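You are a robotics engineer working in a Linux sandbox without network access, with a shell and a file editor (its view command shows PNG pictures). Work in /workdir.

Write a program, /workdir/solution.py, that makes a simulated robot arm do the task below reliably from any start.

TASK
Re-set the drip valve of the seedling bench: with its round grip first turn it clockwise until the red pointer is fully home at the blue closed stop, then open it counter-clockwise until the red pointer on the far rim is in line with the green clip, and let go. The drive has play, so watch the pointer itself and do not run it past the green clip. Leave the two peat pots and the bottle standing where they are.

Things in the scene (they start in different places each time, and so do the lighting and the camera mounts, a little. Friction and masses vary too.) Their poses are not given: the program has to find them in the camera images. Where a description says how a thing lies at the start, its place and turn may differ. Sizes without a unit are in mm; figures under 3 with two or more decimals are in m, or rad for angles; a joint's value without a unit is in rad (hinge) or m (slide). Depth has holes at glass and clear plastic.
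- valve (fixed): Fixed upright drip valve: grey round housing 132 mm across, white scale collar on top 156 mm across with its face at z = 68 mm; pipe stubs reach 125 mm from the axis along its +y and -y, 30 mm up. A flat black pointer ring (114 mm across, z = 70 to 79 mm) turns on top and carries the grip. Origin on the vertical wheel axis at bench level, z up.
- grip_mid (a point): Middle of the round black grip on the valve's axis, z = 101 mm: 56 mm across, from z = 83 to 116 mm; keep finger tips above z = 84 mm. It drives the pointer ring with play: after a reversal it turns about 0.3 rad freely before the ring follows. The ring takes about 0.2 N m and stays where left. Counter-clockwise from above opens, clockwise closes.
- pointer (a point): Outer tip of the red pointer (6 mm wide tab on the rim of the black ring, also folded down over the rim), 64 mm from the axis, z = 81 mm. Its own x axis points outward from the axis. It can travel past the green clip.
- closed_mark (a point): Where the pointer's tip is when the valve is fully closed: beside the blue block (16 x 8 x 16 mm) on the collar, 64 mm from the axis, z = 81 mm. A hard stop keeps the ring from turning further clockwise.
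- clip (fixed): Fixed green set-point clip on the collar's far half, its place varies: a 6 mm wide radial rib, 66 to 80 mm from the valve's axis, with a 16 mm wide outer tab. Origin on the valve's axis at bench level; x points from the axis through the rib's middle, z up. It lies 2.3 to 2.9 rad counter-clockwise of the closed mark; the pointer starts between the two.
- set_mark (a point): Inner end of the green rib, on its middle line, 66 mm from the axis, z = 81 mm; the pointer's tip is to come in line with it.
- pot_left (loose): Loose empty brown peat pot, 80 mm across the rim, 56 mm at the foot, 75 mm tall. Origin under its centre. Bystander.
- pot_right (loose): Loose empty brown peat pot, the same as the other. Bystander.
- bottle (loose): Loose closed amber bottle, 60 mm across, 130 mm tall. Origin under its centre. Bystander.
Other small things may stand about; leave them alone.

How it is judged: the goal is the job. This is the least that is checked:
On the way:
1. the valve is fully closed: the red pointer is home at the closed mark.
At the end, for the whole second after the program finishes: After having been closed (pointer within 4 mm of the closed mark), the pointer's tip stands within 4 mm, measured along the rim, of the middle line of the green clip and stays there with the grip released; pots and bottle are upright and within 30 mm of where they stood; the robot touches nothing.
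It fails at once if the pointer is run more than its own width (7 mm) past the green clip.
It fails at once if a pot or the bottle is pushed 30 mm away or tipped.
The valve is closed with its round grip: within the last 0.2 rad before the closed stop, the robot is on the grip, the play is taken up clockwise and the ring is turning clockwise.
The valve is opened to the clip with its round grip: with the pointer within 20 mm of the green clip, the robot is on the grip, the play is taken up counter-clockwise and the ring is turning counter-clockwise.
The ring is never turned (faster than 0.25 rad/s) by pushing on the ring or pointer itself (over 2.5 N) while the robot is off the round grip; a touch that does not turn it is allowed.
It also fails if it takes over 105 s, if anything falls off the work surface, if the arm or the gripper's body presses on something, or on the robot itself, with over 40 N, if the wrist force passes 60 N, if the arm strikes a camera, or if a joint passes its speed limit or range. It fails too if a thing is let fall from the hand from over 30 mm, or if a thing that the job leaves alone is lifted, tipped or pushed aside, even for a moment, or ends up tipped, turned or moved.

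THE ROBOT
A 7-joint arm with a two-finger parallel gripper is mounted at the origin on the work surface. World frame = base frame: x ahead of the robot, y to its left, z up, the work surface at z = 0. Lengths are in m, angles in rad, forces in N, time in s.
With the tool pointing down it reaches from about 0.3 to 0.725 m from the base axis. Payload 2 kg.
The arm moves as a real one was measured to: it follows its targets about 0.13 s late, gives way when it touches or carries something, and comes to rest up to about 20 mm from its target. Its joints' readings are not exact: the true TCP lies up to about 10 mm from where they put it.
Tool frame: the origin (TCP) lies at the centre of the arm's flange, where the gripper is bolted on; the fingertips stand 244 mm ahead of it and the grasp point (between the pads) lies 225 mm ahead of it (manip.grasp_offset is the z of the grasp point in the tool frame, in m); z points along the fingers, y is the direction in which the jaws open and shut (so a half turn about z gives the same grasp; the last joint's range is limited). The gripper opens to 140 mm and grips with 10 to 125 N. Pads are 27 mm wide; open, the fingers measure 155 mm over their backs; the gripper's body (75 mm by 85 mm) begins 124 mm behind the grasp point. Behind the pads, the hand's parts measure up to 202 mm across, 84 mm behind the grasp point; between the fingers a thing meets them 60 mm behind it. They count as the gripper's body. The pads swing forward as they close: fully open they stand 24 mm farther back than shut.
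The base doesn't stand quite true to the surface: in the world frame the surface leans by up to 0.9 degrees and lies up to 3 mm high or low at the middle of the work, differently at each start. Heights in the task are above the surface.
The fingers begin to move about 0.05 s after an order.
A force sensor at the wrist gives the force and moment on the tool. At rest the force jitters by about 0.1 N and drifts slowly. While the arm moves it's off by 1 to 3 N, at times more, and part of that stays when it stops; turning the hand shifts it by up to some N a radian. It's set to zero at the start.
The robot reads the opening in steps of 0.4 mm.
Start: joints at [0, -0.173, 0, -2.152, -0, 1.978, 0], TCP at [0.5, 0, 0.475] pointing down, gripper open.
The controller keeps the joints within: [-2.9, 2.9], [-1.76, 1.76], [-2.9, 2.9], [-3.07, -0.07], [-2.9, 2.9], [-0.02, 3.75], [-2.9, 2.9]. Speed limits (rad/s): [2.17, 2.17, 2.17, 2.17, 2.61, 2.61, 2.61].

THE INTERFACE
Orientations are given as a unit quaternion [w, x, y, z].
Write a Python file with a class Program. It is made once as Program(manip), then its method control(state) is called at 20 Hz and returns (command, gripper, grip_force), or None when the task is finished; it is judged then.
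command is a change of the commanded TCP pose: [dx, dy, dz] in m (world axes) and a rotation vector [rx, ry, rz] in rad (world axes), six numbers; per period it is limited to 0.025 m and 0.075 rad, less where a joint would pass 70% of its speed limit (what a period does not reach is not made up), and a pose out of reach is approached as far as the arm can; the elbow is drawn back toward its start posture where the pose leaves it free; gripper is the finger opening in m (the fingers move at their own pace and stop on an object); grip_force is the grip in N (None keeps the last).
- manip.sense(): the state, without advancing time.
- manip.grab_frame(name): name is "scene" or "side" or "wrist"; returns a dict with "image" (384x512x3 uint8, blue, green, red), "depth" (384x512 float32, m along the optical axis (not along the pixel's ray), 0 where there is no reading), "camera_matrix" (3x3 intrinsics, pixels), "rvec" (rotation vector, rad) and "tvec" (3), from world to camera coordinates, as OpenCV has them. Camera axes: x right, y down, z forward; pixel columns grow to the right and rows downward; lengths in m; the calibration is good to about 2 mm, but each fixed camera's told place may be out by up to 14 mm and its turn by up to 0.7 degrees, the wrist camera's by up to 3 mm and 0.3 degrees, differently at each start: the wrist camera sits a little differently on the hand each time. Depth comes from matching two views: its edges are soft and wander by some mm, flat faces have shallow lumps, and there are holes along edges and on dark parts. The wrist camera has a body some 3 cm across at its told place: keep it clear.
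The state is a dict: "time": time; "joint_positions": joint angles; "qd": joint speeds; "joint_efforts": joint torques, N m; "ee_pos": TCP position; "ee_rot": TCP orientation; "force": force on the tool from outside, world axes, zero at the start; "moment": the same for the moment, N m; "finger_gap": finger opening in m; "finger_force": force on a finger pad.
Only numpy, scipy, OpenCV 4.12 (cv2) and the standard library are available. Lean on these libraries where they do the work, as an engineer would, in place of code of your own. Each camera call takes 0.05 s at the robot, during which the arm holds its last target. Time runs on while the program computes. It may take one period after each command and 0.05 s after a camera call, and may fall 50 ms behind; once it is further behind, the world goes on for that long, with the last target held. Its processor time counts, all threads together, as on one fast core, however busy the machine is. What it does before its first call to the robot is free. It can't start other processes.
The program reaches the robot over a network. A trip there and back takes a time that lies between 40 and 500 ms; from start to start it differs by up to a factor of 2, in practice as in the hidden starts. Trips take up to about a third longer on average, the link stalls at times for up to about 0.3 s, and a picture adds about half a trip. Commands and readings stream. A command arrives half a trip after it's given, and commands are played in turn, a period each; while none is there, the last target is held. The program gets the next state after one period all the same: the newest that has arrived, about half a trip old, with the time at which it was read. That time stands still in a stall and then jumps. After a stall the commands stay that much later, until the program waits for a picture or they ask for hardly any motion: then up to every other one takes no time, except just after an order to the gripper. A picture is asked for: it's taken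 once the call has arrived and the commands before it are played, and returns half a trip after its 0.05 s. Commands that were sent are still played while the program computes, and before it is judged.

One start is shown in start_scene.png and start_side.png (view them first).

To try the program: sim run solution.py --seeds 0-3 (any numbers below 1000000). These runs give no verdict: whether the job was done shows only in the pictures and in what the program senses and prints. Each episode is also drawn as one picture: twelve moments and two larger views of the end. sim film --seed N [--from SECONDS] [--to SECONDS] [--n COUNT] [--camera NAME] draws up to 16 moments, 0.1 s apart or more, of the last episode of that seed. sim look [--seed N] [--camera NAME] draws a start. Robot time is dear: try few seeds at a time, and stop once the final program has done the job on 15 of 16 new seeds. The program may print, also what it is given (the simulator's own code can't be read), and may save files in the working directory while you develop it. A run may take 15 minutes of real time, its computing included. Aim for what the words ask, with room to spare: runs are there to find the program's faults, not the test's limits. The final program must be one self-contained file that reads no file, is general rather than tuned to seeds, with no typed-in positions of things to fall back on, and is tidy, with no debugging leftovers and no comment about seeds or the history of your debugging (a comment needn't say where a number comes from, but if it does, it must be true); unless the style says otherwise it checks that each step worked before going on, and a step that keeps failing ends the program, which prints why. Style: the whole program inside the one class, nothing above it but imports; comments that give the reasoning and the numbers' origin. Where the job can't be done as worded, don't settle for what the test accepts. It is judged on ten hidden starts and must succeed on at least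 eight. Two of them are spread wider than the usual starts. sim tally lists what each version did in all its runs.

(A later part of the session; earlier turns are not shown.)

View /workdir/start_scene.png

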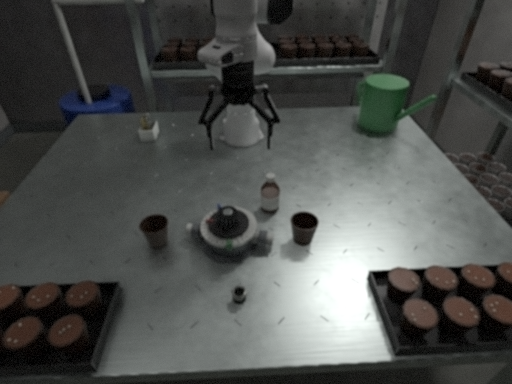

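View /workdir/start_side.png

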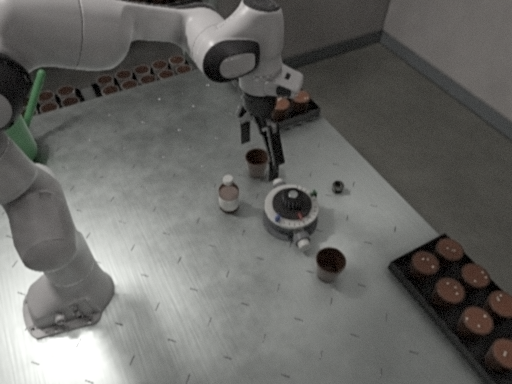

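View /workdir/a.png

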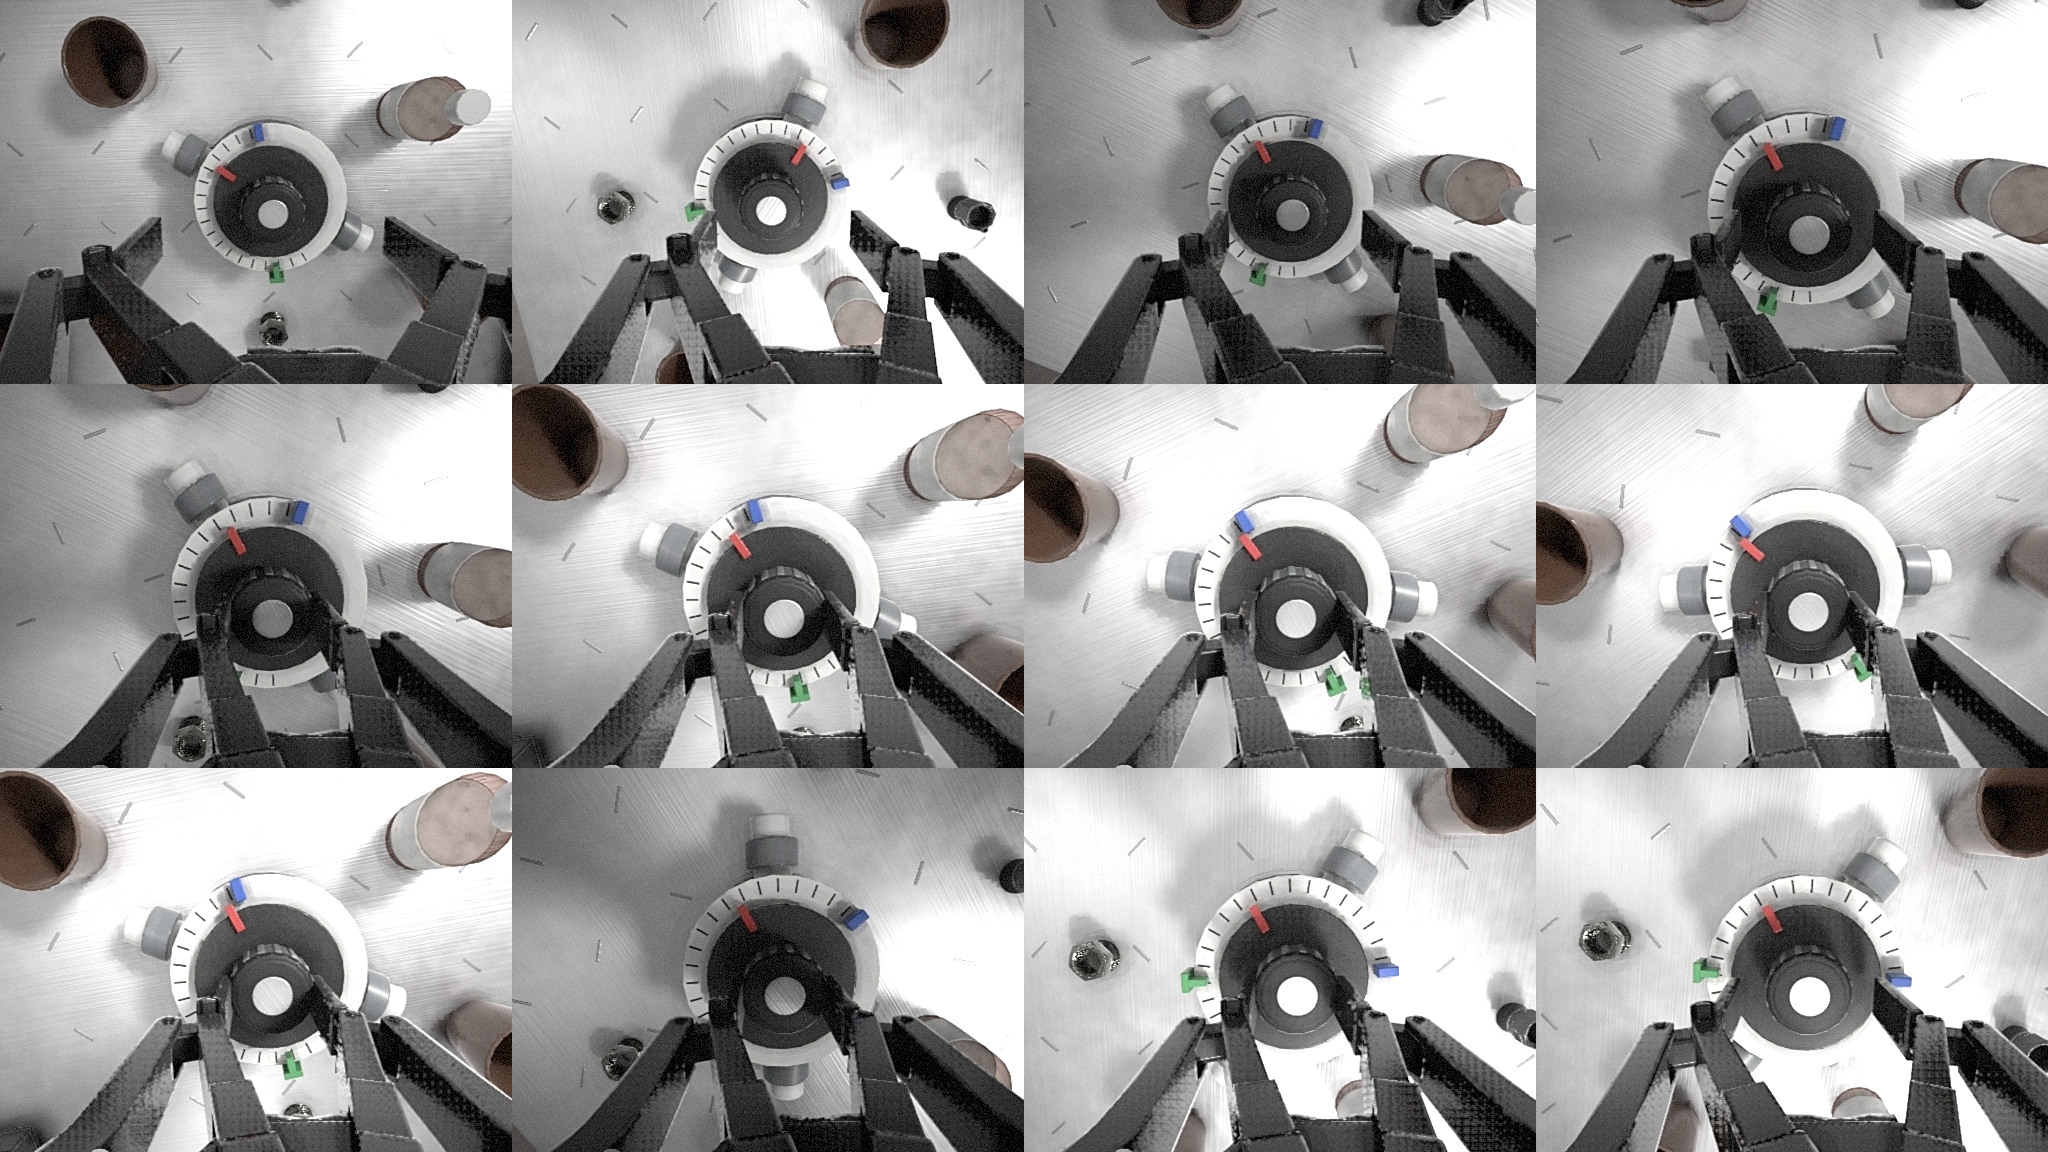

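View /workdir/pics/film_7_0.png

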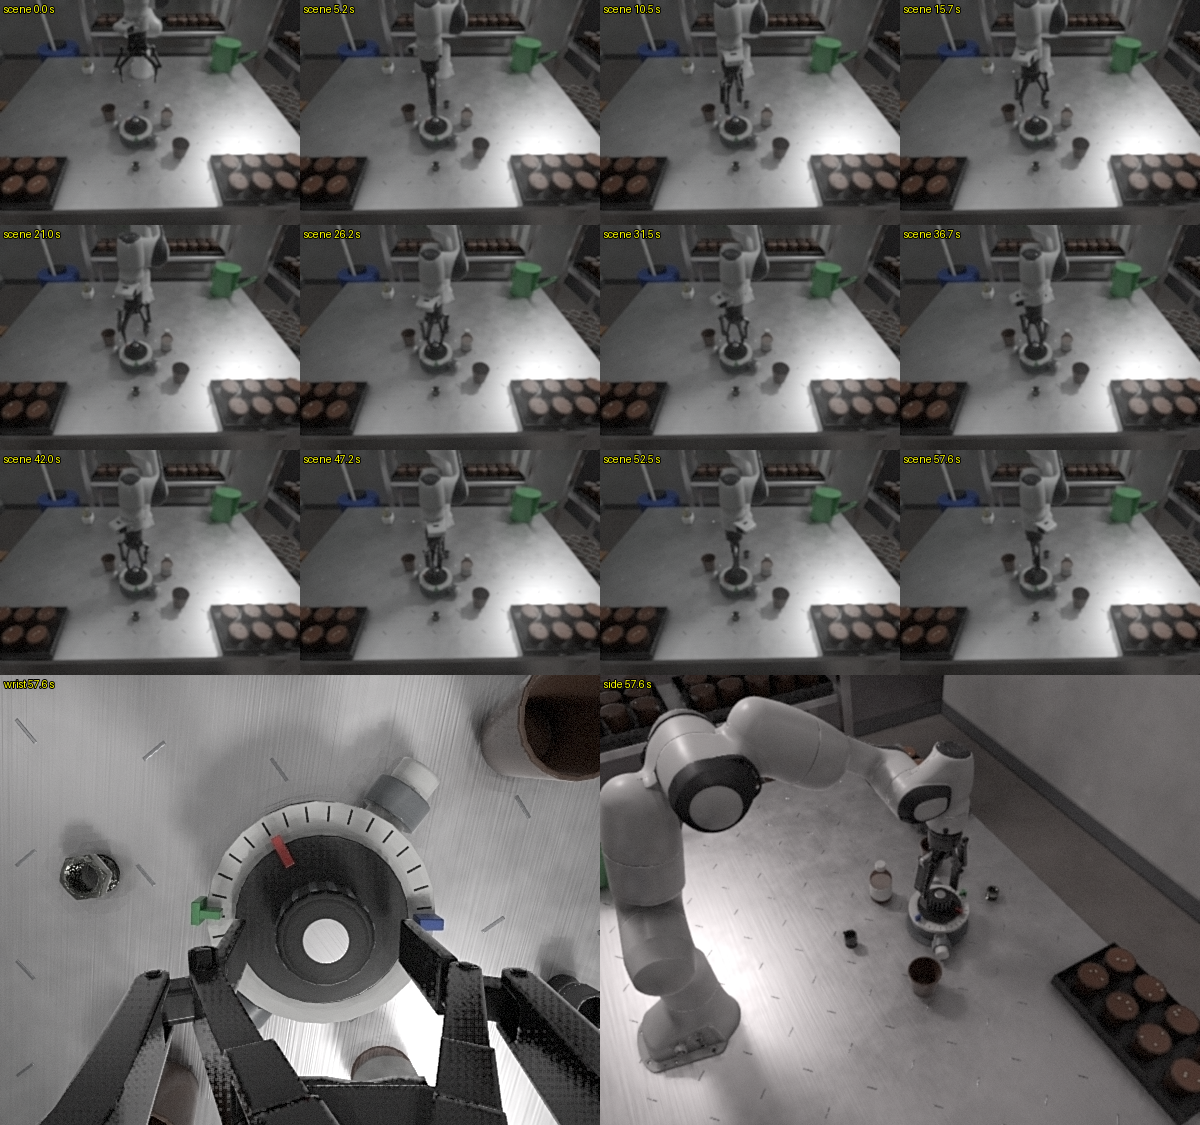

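```bash
cd /workdir; cat > solution.py <<'E'
import cv2
import numpy as np
from scipy.ndimage import gaussian_filter1d, map_coordinates
from scipy.optimize import least_squares
from scipy.spatial.transform import Rotation


class Program:
    """Close the drip valve against its stop, then open it to the green clip.

    The hand takes the round grip from above and turns about its own axis. The
    wrist camera sits off that axis, on the tool's -x side, so with the hand
    turned to put it over the pointer it looks straight down on the rim. All
    turning is look-then-move: the link's delay then cannot cause an overshoot,
    and as play and slip only ever make the ring turn less than the hand, a step
    no larger than the angle seen to be left cannot pass the clip.

    Angles are about the vertical, counter-clockwise from the world's x axis.
    The steps are generators that yield one motion command per period.
    """

    # The valve, from the task's description (m, rad).
    COLLAR_Z, COLLAR_R = 0.068, 0.078
    RING_Z, RING_R = 0.079, 0.057
    GRIP_TOP, GRIP_R = 0.116, 0.028
    TIP_R = 0.064
    PLAY = 0.3
    # At home the pointer (6 mm wide) lies beside the block (8 mm wide).
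    BLOCK_TO_HOME = (0.003 + 0.004) / TIP_R

    # Marks: colour channel, band of radii and height at which each is read.
    # Rib and block show their coloured flanks when seen aslant, so the middle of
    # their outline belongs to half their height. The rib's band ends short of
    # its wide outer tab.
    MARKS = {
        "pointer": (2, 0.051, 0.062, 0.080),
        "clip": (1, 0.067, 0.075, 0.075),
        "block": (0, 0.064, 0.076, 0.076),
    }

    # Heights of the grasp point over the bench. The finger tips reach at most
    # 19 mm lower: 16 mm over the 130 mm bottle when hovering, and 9 mm over
    # the 84 mm floor when gripping, with 23 mm of pad on the grip.
    SURVEY_Z, HOVER_Z, GRASP_Z = 0.200, 0.165, 0.112

    # Finger openings: wide for a free view, 17 mm clear of the grip on each
    # side (which keeps the fingers within the collar's outline), and squeezing.
    WIDE, CLEAR, SHUT = 0.140, 0.090, 0.030
    # At 30 N the pads were measured to slip at 1.4 N m, so 40 N carries the
    # torque below with much less friction, and still acts as a slip clutch.
    SQUEEZE = 40.0
    STOP_TORQUE = 0.5  # N m, well above the 0.2 that turns the ring
    BUMP_FORCE = 12.0  # N in free motion, where the sensor errs by a few N
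    BIND_FORCE = 28.0  # N on the grip, about half the wrist's limit

    WRIST_RANGE = 2.75  # the last joint's 2.9 rad, less a margin
    IN_VIEW = 1.2  # the fingers hide the rim from about 1.5 rad off the camera
    MAX_LAG = 0.7  # camera behind pointer; with the play added, still in view

    AIM = 0.0007 / TIP_R  # stop turning within 0.7 mm of the clip
    ACCEPT = 0.002 / TIP_R  # half the 4 mm allowed, leaving 2 mm for the camera

    PERIOD = 0.05
    TRIES = 3
    DEADLINE = 97.0  # leaves time to let go within the 105 s

    class Failed(Exception):
        """A step did not work; the message says why."""

    def __init__(self, manip):
        self.manip = manip
        self.state = None
        self.gap = self.WIDE
        self.yaw = 0.0  # commanded turn of the hand from its start, unwrapped
        self.driven = 0.0  # sign of the last turn made with the grip held
        self.origin = None  # the valve's axis at bench level
        self.pointer = self.clip = self.home = None
        self.steps = self.job()

    def control(self, state):
        self.state = state
        command = next(self.steps, None)
        return None if command is None else (command, self.gap, self.SQUEEZE)

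    # ---------------------------------------------------------------- the job

    def job(self):
        try:
            yield from self.survey()
            yield from self.close_valve()
            for _ in range(self.TRIES):
                yield from self.open_to_clip()
                yield from self.let_go()
                yield from self.look()
                if abs(self.to_clip()) < self.ACCEPT:
                    short = 1000 * self.TIP_R * self.to_clip()
                    print(f"Done: let go, pointer {short:.1f} mm short of the clip.")
                    return
            raise self.Failed("the pointer does not stay at the clip when let go")
        except self.Failed as why:
            print(f"Stopped: {why}.")
        try:
            yield from self.let_go()
        except self.Failed as why:
            print(f"Could not withdraw: {why}.")

    def survey(self):
        """Find the valve from afar, then its three marks from above."""
        for name in ("scene", "side", "wrist"):
            self.origin = self.find_valve(self.manip.grab_frame(name))
            if self.origin is not None:
                break
        else:
            raise self.Failed("no camera shows the valve")

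        for _ in range(self.TRIES):
            yield from self.travel(self.offset(self.SURVEY_Z))
            frame = yield from self.picture()
            rough = self.find_valve(frame)
            origin = None if rough is None else self.fit_ring(frame, rough)
            if origin is None:
                continue
            self.origin = origin
            pointer, clip, block = (self.find_mark(frame, name) for name in self.MARKS)
            if None in (pointer, clip, block):
                continue
            self.pointer, self.clip, self.home = pointer, clip, block + self.BLOCK_TO_HOME
            # The clip is stated to lie 2.3 to 2.9 rad from home.
            if 2.0 < self.to_home() + self.to_clip() < 3.2:
                return
        raise self.Failed("the ring, pointer, block and clip were not all made out")

    def close_valve(self):
        """Turn clockwise until the stop is felt with the pointer at the block."""
        # Have the camera trail the pointer by as much as lets the wrist reach
        # the clip in the same hold (with 0.1 rad to spare), if the view allows.
        at_home = self.wrap(self.home - np.pi - self.bearing())
        at_clip = at_home + self.to_home() + self.to_clip()
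        lag = np.clip(at_clip + 0.1 - self.WRIST_RANGE, 0.0, self.MAX_LAG)

        for _ in range(12):
            left = self.to_home()
            if not self.firm_hold() or self.room(-1) < max(left, 0.05):
                view = self.pointer - lag - self.PLAY / 2
                yield from self.take_hold(view, cw=left + self.PLAY + 0.2, ccw=0.0)
                continue
            if self.state["moment"][2] > self.STOP_TORQUE:
                # A pointer held up anywhere else is jammed, not home.
                if abs(left) > 0.08:
                    raise self.Failed(f"the ring jams {left:.2f} rad from the blue block")
                print("Closed: the stop is felt, with the pointer at the blue block.")
                return
            # Arrive slowly, and ask for just 0.03 rad too much: the wrist was
            # measured to give 25 N m/rad, so that loads the stop without slip.
            yield from self.turn(-(left - 0.1 if left > 0.35 else max(left, 0.0) + 0.03))
        raise self.Failed("the closed stop was not reached")

    def open_to_clip(self):
        """Bring the pointer up to the clip in shrinking counter-clockwise steps."""
        for _ in range(20):
            left = self.to_clip()
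            if -self.ACCEPT < left < self.AIM:
                return
            if left < 0:
                step = left - self.PLAY - 0.1  # back, to come up from below again
            elif left > 0.25:
                step = left - 0.15  # from afar the clip is only known to 0.05 rad
            else:
                step = 0.85 * left
            cramped = self.room(np.sign(step)) < max(left, -step)
            if cramped and left > 0.5 and self.room(1) > 0.15:
                # Use up the wrist's travel, but leave a run-up for the next hold.
                step, cramped = min(self.room(1), left - 0.3), False
            if cramped or not self.firm_hold():
                yield from self.take_hold(self.pointer, cw=max(-step, 0.0),
                                          ccw=max(left, 0.0) + self.PLAY + 0.1)
            else:
                yield from self.turn(step)
        raise self.Failed("the pointer was not brought to the clip")

    def to_clip(self):
        """Counter-clockwise angle left to the clip; cut where the pointer never is."""
        return self.wrap(self.clip - self.pointer - 1.5) + 1.5

    def to_home(self):
        """Clockwise angle left to the closed mark, cut likewise."""
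        return self.wrap(self.pointer - self.home - 1.5) + 1.5

    # --------------------------------------------------------------- the hand

    def take_hold(self, view, cw, ccw):
        """Grip with the camera as near the angle `view` as leaves room to turn."""
        yaws = self.bearing() + np.arange(cw - self.WRIST_RANGE, self.WRIST_RANGE - ccw, 0.01)
        yaw = yaws[np.abs(self.wrap(yaws + np.pi - view)).argmin()]
        for _ in range(self.TRIES):
            yield from self.let_go()
            self.gap = self.CLEAR
            yield from self.travel(self.offset(self.HOVER_Z), yaw - self.yaw)
            yield from self.look()
            if not (yield from self.centre(self.HOVER_Z, 0.004)):
                continue
            if not (yield from self.centre(self.GRASP_Z, 0.002)):
                continue
            yield from self.set_fingers(self.SHUT, lambda: self.state["finger_force"] > self.SQUEEZE / 2)
            yield from self.look()
            if self.firm_hold():
                return
        raise self.Failed("no firm, centred hold on the grip")

    def centre(self, height, tolerance):
        """Servo onto the axis; False if the hand bumps or does not get there.

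        Hand and valve are both placed by the same joint readings, so the error
        of those readings drops out of the offset between them.
        """
        for _ in range(5):
            if np.linalg.norm(self.offset(height)) < tolerance:
                return True
            if not (yield from self.glide(self.offset(height), speed=0.06, limit=self.BUMP_FORCE)):
                return False
            yield from self.look()
        # Joint friction can defeat the last millimetres; the pads are 27 mm wide.
        return np.linalg.norm(self.offset(height)) < 2 * tolerance

    def firm_hold(self):
        """The pads squeeze the grip's width, near the axis, and nothing binds."""
        return (self.gap == self.SHUT
                and abs(self.state["finger_gap"] - 2 * self.GRIP_R) < 0.008
                and np.linalg.norm(self.offset(self.GRASP_Z)) < 0.010
                and np.linalg.norm(self.state["force"]) < self.BIND_FORCE)

    def turn(self, angle):
        """Turn the held grip, the short last steps slowly, and look at the result."""
        self.driven = np.sign(angle)
        yield from self.glide(np.zeros(3), angle, rate=0.8 if abs(angle) > 0.4 else 0.3,
                              limit=self.BIND_FORCE)
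        yield from self.look()

    def let_go(self):
        """Release the grip, if held, and rise straight up to the hover height."""
        if self.gap == self.SHUT:
            # Back into the play first, so that the fingers cannot nudge the ring.
            yield from self.glide(np.zeros(3), -self.driven * self.PLAY / 3, rate=0.4)
            yield from self.hold(0.3)
            self.driven = 0.0
            yield from self.set_fingers(self.CLEAR, lambda: self.state["finger_gap"] > self.CLEAR - 0.005)
        rise = 0.0 if self.origin is None else self.offset(self.HOVER_Z)[2]
        if rise > 0.01:
            yield from self.glide([0.0, 0.0, rise], speed=0.1)
            yield from self.picture()  # returns once the move has been played

    def set_fingers(self, gap, arrived):
        self.gap = gap
        for _ in range(round(3.0 / self.PERIOD)):  # ample for stroke and link
            yield np.zeros(6)
            if arrived():
                return
        raise self.Failed(f"the fingers do not respond, at {self.state['finger_gap']:.3f} m")

    # ---------------------------------------------------------------- the arm

    def offset(self, height):
        """From the grasp point to the point at this height on the valve's axis."""
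        hand = Rotation.from_quat(self.state["ee_rot"], scalar_first=True)
        grasp = self.state["ee_pos"] + hand.apply([0.0, 0.0, self.manip.grasp_offset])
        return self.origin + [0.0, 0.0, height] - grasp

    def bearing(self):
        """The hand's yaw over the valve with the last joint at mid-range."""
        return np.arctan2(self.origin[1], self.origin[0])

    def room(self, sign):
        """Wrist travel left counter-clockwise (+1) or clockwise (-1)."""
        return self.WRIST_RANGE - sign * (self.yaw - self.bearing())

    def travel(self, shift, angle=0.0):
        if not (yield from self.glide(shift, angle, limit=self.BUMP_FORCE)):
            raise self.Failed("the hand met something above the bench")

    def glide(self, shift, angle=0.0, speed=0.2, rate=1.2, limit=np.inf):
        """Ease through a move; False if cut short by a force over `limit`.

        The peak speeds lie under the controller's, so no command is clipped and
        the sum of the turns sent stays the commanded yaw.
        """
        move = np.r_[shift, 0.0, 0.0, angle]
        # A smoothstep peaks at 1.5 times its mean speed.
        seconds = 1.5 * max(np.linalg.norm(shift) / speed, abs(angle) / rate)
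        t = np.linspace(0.0, 1.0, max(int(np.ceil(seconds / self.PERIOD)), 4) + 1)
        for share in np.diff(t * t * (3 - 2 * t)):
            if np.linalg.norm(self.state["force"]) > limit:
                return False
            self.yaw += share * angle
            yield share * move
        return True

    def hold(self, seconds):
        for _ in range(round(seconds / self.PERIOD)):
            yield np.zeros(6)

    # ----------------------------------------------------------------- seeing

    def picture(self):
        """A wrist picture of the arm at rest, with the state brought up to date."""
        yield from self.hold(0.45)  # over three times the arm's 0.13 s lag
        frame = self.manip.grab_frame("wrist")
        self.state = self.manip.sense()
        return frame

    def look(self):
        """Measure the axis and the pointer again, and the clip if it is in view."""
        for _ in range(self.TRIES):
            if self.state["time"] > self.DEADLINE:
                raise self.Failed("out of time")
            frame = yield from self.picture()
            origin = self.fit_ring(frame, self.origin)
            if origin is None:
                continue
            self.origin = origin
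            pointer, clip = self.find_mark(frame, "pointer"), self.clip
            # Read from one picture, the two share their errors, which cancel.
            if abs(self.wrap(self.clip - self.yaw - np.pi)) < self.IN_VIEW:
                clip = self.find_mark(frame, "clip")
            if pointer is not None and clip is not None and abs(self.wrap(clip - self.clip)) < 0.15:
                self.pointer, self.clip = pointer, clip
                return
        raise self.Failed("lost sight of the ring, the pointer or the clip")

    def find_valve(self, frame):
        """Rough origin from depth: a collar-high disc round a grip-high one; or None."""
        points = self.cloud(frame, stride=1)
        cell, span = 0.005, 0.8  # a plan of the bench that covers the arm's reach
        points = points[(points[:, 0] > 0.2) & (np.abs(points[:, :2]) < span).all(axis=1)]

        # Heights count from the bench as this camera sees it, which takes out
        # the bench's lean and the error in the camera's told pose.
        low = points[np.abs(points[:, 2]) < 0.04][::4]
        if len(low) < 500:
            return None
        basis = np.c_[low[:, :2], np.ones(len(low))]
        plane = np.array([0.0, 0.0, np.median(low[:, 2])])
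        for band in (0.015, 0.008, 0.004):
            near = np.abs(basis @ plane - low[:, 2]) < band
            plane = np.linalg.lstsq(basis[near], low[near, 2], rcond=None)[0]
        height = points[:, 2] - points[:, :2] @ plane[:2] - plane[2]

        def filled(level, mask):
            layer = points[np.abs(height - level) < 0.015]
            plan = np.histogram2d(layer[:, 0], layer[:, 1], round(2 * span / cell), [[-span, span]] * 2)[0]
            return cv2.filter2D((plan > 0).astype(np.float32), -1, mask / mask.sum())

        r = cell * np.hypot(*np.mgrid[-16:17, -16:17])
        score = (filled((self.COLLAR_Z + self.RING_Z) / 2, (r > self.GRIP_R + cell) & (r < self.COLLAR_R))
                 * filled(self.GRIP_TOP, r < self.GRIP_R))
        if score.max() < 0.15:  # measured: the valve 0.4 or more, all else under 0.02
            return None
        xy = (np.array(np.unravel_index(score.argmax(), score.shape)) + 0.5) * cell - span
        return np.r_[xy, xy @ plane[:2] + plane[2]]

    def fit_ring(self, frame, guess):
        """Exact origin from the black ring's edge on the white collar; or None."""
        _, rotation, eye = self.camera(frame)
        points = self.cloud(frame, stride=2)
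        # In its darkest channel a coloured mark does not pass for white.
        grey = cv2.GaussianBlur(frame["image"].min(axis=2).astype(np.float32), (0, 0), 0.8)
        angles = np.linspace(0.0, 2 * np.pi, 120, endpoint=False)
        origin = guess.copy()
        for window in (0.014, 0.005):  # wide to catch it, then inside the scale's ticks
            # The white collar gives the height: dark parts have holes in depth.
            r = np.linalg.norm(points[:, :2] - origin[:2], axis=1)
            collar = ((r > self.RING_R + 0.005) & (r < self.COLLAR_R - 0.004)
                      & (np.abs(points[:, 2] - origin[2] - self.COLLAR_Z) < 0.02))
            if collar.sum() < 50:
                return None
            origin[2] = np.median(points[collar, 2]) - self.COLLAR_Z

            radii = self.RING_R + np.arange(-window, window, 0.00025)
            spokes = self.spokes(origin, angles, radii, self.RING_Z)
            rise = gaussian_filter1d(self.sample(frame, grey, spokes), 3, axis=1, order=1, mode="nearest")
            edge, strength = spokes[np.arange(len(angles)), rise.argmax(axis=1)], rise.max(axis=1)
            # Leave out weak edges, and those of the fingers, which are nearer.
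            unhidden = self.sample(frame, frame["depth"], edge, order=0) > (edge - eye) @ rotation[2] - 0.015
            edge = edge[unhidden & (strength > 0.4 * np.percentile(strength, 80)), :2]
            if len(edge) < 30:
                return None
            fit = least_squares(lambda c: np.linalg.norm(edge - c[:2], axis=1) - c[2],
                                np.r_[origin[:2], self.RING_R], loss="cauchy", f_scale=0.001)
            origin[:2] = fit.x[:2]
        is_ring = abs(fit.x[2] - self.RING_R) < 0.003 and np.median(np.abs(fit.fun)) < 0.0015
        return origin if is_ring else None

    def find_mark(self, frame, name):
        """Angle of a coloured mark's middle line about the axis; or None."""
        channel, inner, outer, z = self.MARKS[name]
        image = cv2.GaussianBlur(frame["image"].astype(np.float32), (0, 0), 0.8)
        own, others = image[..., channel], np.delete(image, channel, axis=2).max(axis=2)
        tint = (own - others) / (own + 20)  # free of brightness; 20 damps dark noise
        step = 0.005
        spokes = self.spokes(self.origin, np.arange(0.0, 2 * np.pi, step), np.arange(inner, outer, 0.001), z)
        profile = self.sample(frame, tint, spokes).clip(0).mean(axis=1)
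        # 30 steps to each side, some 10 mm, take in the whole of a mark.
        near = gaussian_filter1d(profile, 5, mode="wrap").argmax() + np.arange(-30, 31)
        part = profile.take(near, mode="wrap")
        if part.max() < 0.1:  # measured: marks 0.2 or more, the rest up to 0.05
            return None
        # Flatten the top, so that the two edges set the middle, not the shading.
        return step * np.average(near, weights=np.clip(part / part.max() - 0.4, 0.0, 0.3))

    @staticmethod
    def camera(frame):
        """Intrinsics, world-to-camera rotation and the camera's place."""
        rotation = Rotation.from_rotvec(np.ravel(frame["rvec"])).as_matrix()
        return np.asarray(frame["camera_matrix"]), rotation, -rotation.T @ np.ravel(frame["tvec"])

    def cloud(self, frame, stride):
        """The depth picture as world points."""
        matrix, rotation, eye = self.camera(frame)
        depth = frame["depth"][::stride, ::stride]
        v, u = np.nonzero(depth > 0)
        rays = np.c_[u * stride, v * stride, np.ones(len(u))] @ np.linalg.inv(matrix).T
        return (rays * depth[v, u, None]) @ rotation + eye

    def sample(self, frame, image, points, order=1):
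        """The image's values where these world points appear."""
        matrix, rotation, eye = self.camera(frame)
        p = (points - eye) @ rotation.T @ matrix.T
        return map_coordinates(image, [p[..., 1] / p[..., 2], p[..., 0] / p[..., 2]], order=order)

    @staticmethod
    def spokes(origin, angles, radii, z):
        """World points on a polar grid (angle by radius) at height z on the valve."""
        a, r = np.meshgrid(angles, radii, indexing="ij")
        return origin + np.stack([r * np.cos(a), r * np.sin(a), np.full(a.shape, z)], axis=-1)

    @staticmethod
    def wrap(angle):
        return (angle + np.pi) % (2 * np.pi) - np.pi
E
cat > tail.txt <<'E'


Base = Program
class Program(Base):
    def picture(self):
        f = yield from Base.picture(self)
        self.__dict__.setdefault('fr', []).append((f, self.state, self.yaw))
        return f
    def look(self):
        yield from Base.look(self)
        s = self.state
        self.__dict__.setdefault('ok', []).append((len(self.fr) - 1, self.origin.copy(), self.pointer, self.clip))
        print('t%5.1f yaw %.3f q7 %.2f d %.2f home %.3f clip %.3f (%.3f) off %s F %s Mz %.2f gap %.4f qd %.3f' % (s['time'], self.yaw, s['joint_positions'][6], self.wrap(self.pointer - self.yaw - np.pi), self.to_home(), self.to_clip(), self.clip, (1000 * self.offset(self.GRASP_Z)).round(1), s['force'].round(0), s['moment'][2], s['finger_gap'], abs(s['qd']).max()))
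    def control(self, state):
        r = Base.control(self, state)
        if r is None:
            import pickle
            n = 'data/r_%d_%d.pkl' % (self.origin[0] * 1000, self.origin[1] * 1000); print(n)
            pickle.dump((self.fr, self.__dict__.get('ok')), open('/workdir/' + n, 'wb'))
        return r
E
cat > v4.py <<'E'
import numpy as np, pickle, glob
from solution import Program
np.set_printoptions(precision=4,suppress=True)
P=Program(None)
for f in sorted(glob.glob('data/p_*')):
    d=pickle.load(open(f,'rb')); print([P.find_valve(d[n]) for n in ('scene','side','wrist')])
log,fr=pickle.load(open(sorted(glob.glob('data/e_*'))[-1],'rb'))
for f,o in fr:
    P.origin=P.fit_ring(f,o+[.005,-.005,.003]); print(P.origin,[P.find_mark(f,n) for n in P.MARKS])
E
python3 v4.py
```

```text
[array([ 0.5575,  0.2225, -0.0084]), array([ 0.5475,  0.2075, -0.0091]), array([ 0.5425,  0.2325, -0.0087])]
[array([ 0.5975, -0.0225,  0.0144]), array([ 0.5925, -0.0225, -0.0008]), array([ 0.6025, -0.0175, -0.0018])]
[array([ 0.6175,  0.0275, -0.0084]), array([ 0.6375,  0.0325, -0.0019]), array([ 0.6225,  0.0225, -0.0086])]
[array([ 0.4625, -0.1075, -0.0092]), array([ 0.4625, -0.1075, -0.0092]), array([ 0.4525, -0.1075, -0.0051])]
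[array([0.4775, 0.1075, 0.0045]), array([0.4725, 0.1175, 0.005 ]), array([ 0.4675,  0.1225, -0.0055])]
[array([ 0.6325, -0.0875,  0.0119]), array([ 0.6275, -0.0825, -0.0043]), array([ 0.6275, -0.0775, -0.007 ])]
[ 0.6005 -0.0153 -0.0018] [np.float64(4.103684500592188), np.float64(0.08462576154391994), np.float64(3.3033233440270697)]
[ 0.6    -0.0153 -0.0018] [np.float64(4.105187868283422), np.float64(0.08481655605940436), np.float64(3.3272090344931717)]
[ 0.6007 -0.0146 -0.0017] [np.float64(4.09068448029959), np.float64(0.08550655302792691), np.float64(3.28850766852582)]
[ 0.6006 -0.0152 -0.0017] [np.float64(4.098167883214699), np.float64(0.08265447208943844), np.float64(3.293336306675263)]
[ 0.6007 -0.015  -0.0017] [np.float64(4.099802559445942), np.float64(0.08538443510962529), np.float64(3.293850612448346)]
[ 0.6007 -0.015  -0.0018] [np.float64(4.098939582481351), np.float64(0.08390710595436278), np.float64(3.293178230025244)]
[ 0.6007 -0.015  -0.0017] [np.float64(4.101429333856788), np.float64(0.08685177739230213), np.float64(3.2941404919955892)]
[ 0.6007 -0.0148 -0.0019] [np.float64(4.100709203840523), np.float64(0.08631559007942459), np.float64(3.290564067940725)]
[ 0.6007 -0.0148 -0.0019] [np.float64(4.100307625258454), np.float64(0.0870624300642717), np.float64(3.2893301347059474)]
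[ 0.6007 -0.0147 -0.0019] [np.float64(4.0996950147552536), None, np.float64(3.2898475306893205)]
[ 0.6006 -0.015  -0.0017] [np.float64(3.6513690717030047), np.float64(0.08764630218469402), np.float64(3.307200378659572)]
[ 0.6006 -0.0151 -0.0017] [np.float64(3.547772307507768), np.float64(0.08528332737815848), np.float64(3.3097974006721653)]
[ 0.6006 -0.015  -0.0017] [np.float64(3.451326947657593), np.float64(0.08343038262499483), np.float64(3.3145483820192205)]
[ 0.6007 -0.0149 -0.0017] [np.float64(3.424825932208217), np.float64(0.08084755114789115), np.float64(3.3166387830021513)]
[ 0.6006 -0.0147 -0.0017] [np.float64(3.4281375713061397), np.float64(0.08094417068022158), np.float64(3.3191421413455466)]
[ 0.6005 -0.0147 -0.0017] [np.float64(3.4268935307219524), np.float64(0.07254314963281203), np.float64(3.323628346475228)]
[ 0.6005 -0.0148 -0.0017] [np.float64(3.4772953731481073), np.float64(0.0852425220086205), np.float64(3.308256332777198)]
[ 0.6008 -0.0147 -0.0018] [np.float64(4.0778603374389535), np.float64(0.10145950848950626), np.float64(3.291188303076977)]
[ 0.6008 -0.0145 -0.0021] [np.float64(4.674616866309602), None, np.float64(3.2858838135205013)]
[ 0.6008 -0.0144 -0.0022] [np.float64(5.272493162566628), np.float64(0.0857820922102723), np.float64(3.2897254286280075)]
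[ 0.6007 -0.0145 -0.0022] [np.float64(5.304601026350384), np.float64(0.08782382017371872), np.float64(3.2897414217724052)]
[ 0.6007 -0.0145 -0.0023] [np.float64(5.336813517861528), np.float64(0.08909997173934496), np.float64(3.286796969963079)]
[ 0.6008 -0.0146 -0.0022] [np.float64(5.3657076992686825), np.float64(0.08571471666474381), np.float64(3.2928088391749712)]
[ 0.6007 -0.0146 -0.0021] [np.float64(5.365081059038042), np.float64(0.0872370152032274), np.float64(3.291003234659313)]
```

```bash
cd /workdir; cat solution.py tail.txt > dbg.py; sim run dbg.py --seeds 0-3
```

```text
seed 0: ran (30.32 s, 0.16 s of it while the program computed)
  peaks (forces smoothed over 0.04 s; joint_speed as a share of its limit): {'wrist_N': 5.19, 'joint_speed': 0.3}
  printed:
    t  3.6 yaw 0.214 q7 -0.23 d 0.75 home 0.690 clip 2.263 (0.083) off [  0.6   2.  -53.1] F [-1.  0.  0.] Mz 0.00 gap 0.0899 qd 0.002
    t  5.9 yaw 0.214 q7 -0.23 d 0.75 home 0.690 clip 2.264 (0.083) off [-0.1  1.2 -5.5] F [-1.  0. -0.] Mz 0.00 gap 0.0899 qd 0.001
    t  7.1 yaw 0.214 q7 -0.23 d 0.75 home 0.690 clip 2.264 (0.083) off [ 0.2  0.3 -0.3] F [-1.  0. -0.] Mz 0.01 gap 0.0899 qd 0.002
    t  8.6 yaw 0.214 q7 -0.23 d 0.75 home 0.689 clip 2.265 (0.083) off [ 0.2  0.3 -0.7] F [-2. -0.  2.] Mz -0.00 gap 0.0533 qd 0.002
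    t 10.7 yaw -0.375 q7 0.32 d 0.92 home 0.278 clip 2.675 (0.083) off [ 0.1 -0.2 -0.7] F [0. 1. 0.] Mz 0.20 gap 0.0533 qd 0.001
    t 13.2 yaw -0.683 q7 0.60 d 0.97 home 0.019 clip 2.934 (0.083) off [-0.  -0.2 -0.6] F [ 2.  0. -0.] Mz 0.92 gap 0.0533 qd 0.002
    Closed: the stop is felt, with the pointer at the blue block.
    t 19.5 yaw 2.102 q7 -2.09 d 0.55 home 2.378 clip 0.578 (0.086) off [-1.3  1.2 -1.4] F [-3. -4.  0.] Mz -0.19 gap 0.0533 qd 0.009
    t 21.3 yaw 2.530 q7 -2.52 d 0.55 home 2.807 clip 0.147 (0.084) off [-1.7  0.7 -1.4] F [-3. -5.  1.] Mz -0.19 gap 0.0533 qd 0.006
    t 23.1 yaw 2.655 q7 -2.64 d 0.55 home 2.933 clip 0.021 (0.084) off [-1.8  0.5 -1.3] F [-3. -4.  5.] Mz -0.19 gap 0.0533 qd 0.006
    t 24.4 yaw 2.673 q7 -2.66 d 0.55 home 2.952 clip 0.002 (0.084) off [-1.9  0.5 -1.3] F [-3. -5.  5.] Mz -0.19 gap 0.0533 qd 0.002
    t 28.8 yaw 2.573 q7 -2.60 d 0.65 home 2.953 clip 0.004 (0.086) off [ -5.4   3.8 -46.6] F [-2. -4. -0.] Mz 0.02 gap 0.0899 qd 0.002
    Done: let go, pointer 0.2 mm short of the clip.
    data/r_600_-14.pkl
seed 1: ran (50.1 s, 0.14 s of it while the program computed)
  peaks (forces smoothed over 0.04 s; joint_speed as a share of its limit): {'wrist_N': 11.34, 'joint_speed': 0.46}
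  printed:
    t  5.3 yaw 0.851 q7 -0.44 d 0.85 home 0.615 clip 2.137 (0.694) off [ -1.5  -1.5 -56. ] F [1. 1. 0.] Mz 0.01 gap 0.0899 qd 0.011
    t  7.8 yaw 0.851 q7 -0.45 d 0.85 home 0.619 clip 2.134 (0.694) off [-0.9  1.2  0.4] F [1. 1. 0.] Mz 0.02 gap 0.0899 qd 0.006
    t  9.2 yaw 0.851 q7 -0.45 d 0.85 home 0.618 clip 2.135 (0.694) off [ 1.3 -1.6 -0.3] F [-2.  2.  6.] Mz 0.00 gap 0.0533 qd 0.004
    t 11.2 yaw 0.333 q7 0.03 d 0.97 home 0.217 clip 2.536 (0.694) off [ 0.4 -2.6 -0.2] F [-3.  2.  6.] Mz 0.20 gap 0.0533 qd 0.001
    t 13.4 yaw 0.086 q7 0.26 d 1.00 home 0.004 clip 2.748 (0.694) off [-0.2 -2.8 -0.2] F [-3.  3.  5.] Mz 0.67 gap 0.0533 qd 0.001
    Closed: the stop is felt, with the pointer at the blue block.
    t 19.3 yaw 2.685 q7 -2.26 d 0.59 home 2.193 clip 0.563 (0.697) off [-0.7  3.  -1.4] F [1. 5. 0.] Mz -0.21 gap 0.0533 qd 0.003
    t 21.6 yaw 2.948 q7 -2.52 d 0.60 home 2.460 clip 0.299 (0.700) off [-1.6  2.8 -1.5] F [-2.  5.  5.] Mz -0.21 gap 0.0533 qd 0.007
    t 32.1 yaw -2.350 q7 2.73 d -0.39 home 2.456 clip 0.296 (0.694) off [ -6.1   0.4 -50.8] F [-3.  2. -0.] Mz -0.04 gap 0.0899 qd 0.003
    t 33.3 yaw -2.350 q7 2.73 d -0.39 home 2.456 clip 0.295 (0.692) off [ -2.5  -0.3 -54.8] F [-2.  1.  0.] Mz -0.05 gap 0.0899 qd 0.001
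    t 35.7 yaw -2.350 q7 2.73 d -0.40 home 2.455 clip 0.296 (0.692) off [10.5  4.4 -6.8] F [-2.  2.  0.] Mz -0.03 gap 0.0899 qd 0.002
    t 37.0 yaw -2.350 q7 2.73 d -0.40 home 2.455 clip 0.296 (0.692) off [5.2 1.4 1.4] F [-2.  1.  0.] Mz -0.02 gap 0.0899 qd 0.002
    t 38.2 yaw -2.350 q7 2.73 d -0.40 home 2.455 clip 0.294 (0.691) off [-0.9 -1.3  0.3] F [-2.  2. -0.] Mz -0.04 gap 0.0899 qd 0.001
    t 39.7 yaw -2.350 q7 2.73 d -0.39 home 2.456 clip 0.295 (0.692) off [-4.  -0.1 -1.5] F [-2. -0.  2.] Mz -0.06 gap 0.0533 qd 0.002
    t 41.5 yaw -2.205 q7 2.62 d -0.45 home 2.544 clip 0.206 (0.692) off [-4.1 -0.4 -1.4] F [-4. -2.  5.] Mz -0.25 gap 0.0533 qd 0.010
    t 43.4 yaw -2.030 q7 2.45 d -0.45 home 2.717 clip 0.034 (0.693) off [-3.9 -0.8 -1.2] F [-4. -4.  5.] Mz -0.26 gap 0.0533 qd 0.003
    t 44.6 yaw -2.001 q7 2.42 d -0.45 home 2.746 clip 0.004 (0.692) off [-3.9 -0.9 -1.1] F [-4. -4.  5.] Mz -0.24 gap 0.0533 qd 0.004
    t 48.6 yaw -2.101 q7 2.49 d -0.35 home 2.745 clip 0.005 (0.691) off [ -7.4 -11.  -47.5] F [-2.  1.  0.] Mz -0.04 gap 0.0899 qd 0.003
    Done: let go, pointer 0.3 mm short of the clip.
    data/r_540_227.pkl
seed 2: ran (52.96 s, 0.14 s of it while the program computed)
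  peaks (forces smoothed over 0.04 s; joint_speed as a share of its limit): {'wrist_N': 7.46, 'joint_speed': 0.42}
  printed:
    t  5.0 yaw 0.707 q7 -0.65 d 0.36 home 0.734 clip 1.841 (6.054) off [ -1.1  -5.1 -56.9] F [1. 1. 0.] Mz 0.01 gap 0.0899 qd 0.003
    t  6.4 yaw 0.707 q7 -0.66 d 0.36 home 0.733 clip 1.841 (6.054) off [ -0.3  -2.2 -53.6] F [0. 0. 0.] Mz 0.01 gap 0.0899 qd 0.003
    t  8.9 yaw 0.707 q7 -0.66 d 0.36 home 0.735 clip 1.840 (6.054) off [ 0.4  2.8 -0.1] F [ 0. -0. -0.] Mz -0.00 gap 0.0899 qd 0.001
    t 10.4 yaw 0.707 q7 -0.66 d 0.36 home 0.734 clip 1.840 (6.054) off [ 0.4  0.5 -0.2] F [ 0.  0. -0.] Mz 0.01 gap 0.0899 qd 0.003
    t 12.3 yaw 0.707 q7 -0.66 d 0.37 home 0.736 clip 1.839 (6.054) off [-0.2  1.1 -0.7] F [-1.  0.  3.] Mz -0.01 gap 0.0533 qd 0.004
    t 14.8 yaw 0.072 q7 -0.07 d 0.47 home 0.206 clip 2.369 (6.054) off [ 0.1  0.4 -0.6] F [-1.  1.  1.] Mz 0.21 gap 0.0533 qd 0.002
    t 17.2 yaw -0.164 q7 0.14 d 0.51 home 0.005 clip 2.570 (6.054) off [ 0.1  0.3 -0.5] F [-1.  1.  1.] Mz 0.73 gap 0.0533 qd 0.001
    Closed: the stop is felt, with the pointer at the blue block.
    t 23.1 yaw 2.256 q7 -2.18 d 0.10 home 2.020 clip 0.555 (6.054) off [-1.4  1.1 -1.1] F [-1. -0.  1.] Mz -0.21 gap 0.0533 qd 0.002
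    t 25.6 yaw 2.511 q7 -2.43 d 0.10 home 2.275 clip 0.299 (6.053) off [-1.6  0.6 -1.1] F [-2.  1.  5.] Mz -0.18 gap 0.0533 qd 0.003
    t 30.6 yaw 2.088 q7 -2.06 d 0.53 home 2.282 clip 0.296 (6.057) off [ -4.7  -0.1 -51.9] F [-1.  1. -0.] Mz 0.00 gap 0.0899 qd 0.003
    t 32.1 yaw 2.088 q7 -2.06 d 0.53 home 2.283 clip 0.295 (6.057) off [ -1.8   0.  -53.3] F [-1.  1. -0.] Mz 0.02 gap 0.0899 qd 0.002
    t 34.8 yaw 2.088 q7 -2.06 d 0.53 home 2.281 clip 0.297 (6.057) off [11.6  0.3 -6.8] F [-0.  1. -0.] Mz 0.01 gap 0.0899 qd 0.001
    t 36.4 yaw 2.088 q7 -2.06 d 0.53 home 2.280 clip 0.297 (6.057) off [ 5.5 -0.   1.1] F [-1.  1. -0.] Mz 0.01 gap 0.0899 qd 0.002
    t 37.6 yaw 2.088 q7 -2.06 d 0.53 home 2.283 clip 0.295 (6.058) off [-1.5 -0.4  0.2] F [-0.  1.  0.] Mz 0.02 gap 0.0899 qd 0.001
    t 39.7 yaw 2.088 q7 -2.06 d 0.53 home 2.279 clip 0.297 (6.055) off [-0.8  0.1 -0.5] F [-3.  1.  1.] Mz -0.00 gap 0.0529 qd 0.002
    t 41.6 yaw 2.235 q7 -2.16 d 0.43 home 2.325 clip 0.251 (6.055) off [-0.9  0.1 -0.5] F [-3.  0.  2.] Mz -0.21 gap 0.0529 qd 0.002
    t 43.3 yaw 2.336 q7 -2.26 d 0.43 home 2.424 clip 0.151 (6.054) off [-0.9 -0.  -0.5] F [-4. -0.  2.] Mz -0.20 gap 0.0529 qd 0.002
    t 45.3 yaw 2.465 q7 -2.39 d 0.42 home 2.550 clip 0.024 (6.054) off [-0.9 -0.2 -0.6] F [-4. -0.  2.] Mz -0.21 gap 0.0529 qd 0.002
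    t 46.7 yaw 2.485 q7 -2.41 d 0.42 home 2.572 clip 0.003 (6.054) off [-0.9 -0.2 -0.5] F [-4. -1.  2.] Mz -0.21 gap 0.0529 qd 0.002
    t 51.4 yaw 2.385 q7 -2.35 d 0.52 home 2.571 clip 0.003 (6.053) off [-10.9  -0.2 -48.1] F [-1.  1. -0.] Mz 0.01 gap 0.0899 qd 0.002
    Done: let go, pointer 0.2 mm short of the clip.
    data/r_614_22.pkl
seed 3: ran (55.23 s, 0.13 s of it while the program computed)
  peaks (forces smoothed over 0.04 s; joint_speed as a share of its limit): {'wrist_N': 10.48, 'joint_speed': 0.46}
  printed:
    t  4.8 yaw 0.821 q7 -1.03 d 0.86 home 0.921 clip 1.703 (0.242) off [  1.   -0.2 -53.9] F [-1. -0. -0.] Mz 0.01 gap 0.0899 qd 0.003
    t  7.2 yaw 0.821 q7 -1.04 d 0.85 home 0.915 clip 1.710 (0.242) off [ 4.   1.7 -4.9] F [-0. -0. -0.] Mz -0.00 gap 0.0899 qd 0.004
    t  8.5 yaw 0.821 q7 -1.04 d 0.85 home 0.917 clip 1.708 (0.242) off [1.9 0.6 0.3] F [-0. -0. -1.] Mz 0.01 gap 0.0899 qd 0.003
    t 10.2 yaw 0.821 q7 -1.04 d 0.85 home 0.916 clip 1.708 (0.242) off [ 1.3  0.9 -0.5] F [-3.  0.  2.] Mz 0.01 gap 0.0533 qd 0.002
    t 12.8 yaw 0.005 q7 -0.26 d 0.99 home 0.237 clip 2.387 (0.242) off [ 1.3 -0.4 -0.3] F [-5.  3.  8.] Mz 0.22 gap 0.0533 qd 0.002
    t 15.3 yaw -0.262 q7 -0.01 d 1.02 home 0.001 clip 2.624 (0.242) off [ 1.1 -0.8 -0.3] F [-5.  3.  8.] Mz 0.69 gap 0.0533 qd 0.001
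    Closed: the stop is felt, with the pointer at the blue block.
    t 21.1 yaw 2.212 q7 -2.42 d 0.62 home 2.077 clip 0.559 (0.253) off [-0.5  1.8 -0.4] F [ 2.  1. -2.] Mz -0.21 gap 0.0533 qd 0.002
    t 23.4 yaw 2.471 q7 -2.68 d 0.63 home 2.338 clip 0.298 (0.253) off [-0.9  1.6 -0.4] F [ 2.  1. -1.] Mz -0.19 gap 0.0533 qd 0.004
    t 34.5 yaw -2.974 q7 2.70 d -0.22 home 2.327 clip 0.296 (0.240) off [  0.6   5.6 -49.7] F [-0. -1. -0.] Mz 0.00 gap 0.0899 qd 0.002
    t 35.8 yaw -2.974 q7 2.71 d -0.22 home 2.328 clip 0.292 (0.237) off [  0.6   2.4 -53.5] F [-0. -1. -0.] Mz 0.01 gap 0.0899 qd 0.001
    t 38.2 yaw -2.974 q7 2.72 d -0.22 home 2.327 clip 0.295 (0.239) off [  5.6  -3.3 -10.3] F [-1. -1. -1.] Mz -0.01 gap 0.0899 qd 0.001
    t 39.7 yaw -2.974 q7 2.72 d -0.22 home 2.327 clip 0.295 (0.240) off [ 1.9 -3.6  1.4] F [-1. -1. -0.] Mz 0.01 gap 0.0899 qd 0.002
    t 41.0 yaw -2.974 q7 2.72 d -0.23 home 2.325 clip 0.297 (0.240) off [ 1.7 -2.   1.2] F [-1. -1. -0.] Mz 0.00 gap 0.0899 qd 0.002
    t 42.3 yaw -2.974 q7 2.72 d -0.22 home 2.326 clip 0.296 (0.239) off [-0.5 -0.2 -0.7] F [-1. -1. -0.] Mz 0.02 gap 0.0899 qd 0.002
    t 44.0 yaw -2.974 q7 2.72 d -0.22 home 2.328 clip 0.297 (0.241) off [-0.8  0.6 -1.3] F [-2. -1.  2.] Mz 0.01 gap 0.0529 qd 0.002
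    t 45.9 yaw -2.827 q7 2.61 d -0.32 home 2.381 clip 0.241 (0.239) off [-0.9  0.6 -1.4] F [-3. -0.  0.] Mz -0.21 gap 0.0529 qd 0.005
    t 48.1 yaw -2.622 q7 2.41 d -0.32 home 2.582 clip 0.036 (0.235) off [-1.   0.7 -1.3] F [-4. -1.  1.] Mz -0.19 gap 0.0529 qd 0.002
    t 49.4 yaw -2.591 q7 2.38 d -0.32 home 2.612 clip 0.006 (0.235) off [-1.1  0.7 -1.4] F [-4. -1.  1.] Mz -0.20 gap 0.0529 qd 0.002
    t 53.7 yaw -2.691 q7 2.44 d -0.22 home 2.612 clip 0.007 (0.236) off [-10.8   1.9 -47.4] F [-0. -1. -1.] Mz -0.00 gap 0.0899 qd 0.002
    Done: let go, pointer 0.5 mm short of the clip.
    data/r_456_-102.pkl
seed 0 drawn, picture: /workdir/pics/film_11_0.png
seed 1 drawn, picture: /workdir/pics/film_11_1.png
seed 2 drawn, picture: /workdir/pics/film_11_2.png
seed 3 drawn, picture: /workdir/pics/film_11_3.png
4 run
```

View /workdir/pics/film_11_1.png

```bash
cd /workdir; cat > v5.py <<'E'
# rectified close-ups of the pointer at the stop and at the end, mark's radius pointing up
import numpy as np, pickle, glob, cv2,sys,os
from solution import Program
P=Program(None);A=[];B=[]
def crop(f,o,a):
    r,t=np.mgrid[.092:.040:-.0002,.02:-.02:-.0002]
    G=o+np.stack([r*np.cos(a)-t*np.sin(a),r*np.sin(a)+t*np.cos(a),r*0+.081],-1)
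    im=np.dstack([P.sample(f,f['image'][...,c].astype('f'),G) for c in range(3)]);im=(im*230/np.percentile(im,95)).clip(0,255).astype('u1').copy()
    for x in(80,120):cv2.line(im,(x,130),(x,150),(0,255,255),1)
    return im
for n in sorted(glob.glob('data/r_*'),key=os.path.getmtime)[-int(sys.argv[1]):]:
    fr,ok=pickle.load(open(n,'rb'))
    i,o,p,c=max(ok,key=lambda k:fr[k[0]][1]['moment'][2]);A.append(crop(fr[i][0],o,p))
    i,o,p,c=ok[-1];B.append(crop(fr[i][0],o,c))
cv2.imwrite('a.png',np.vstack([np.hstack(A),np.hstack(B)]))
E
python3 v5.py 4
```

View /workdir/a.png

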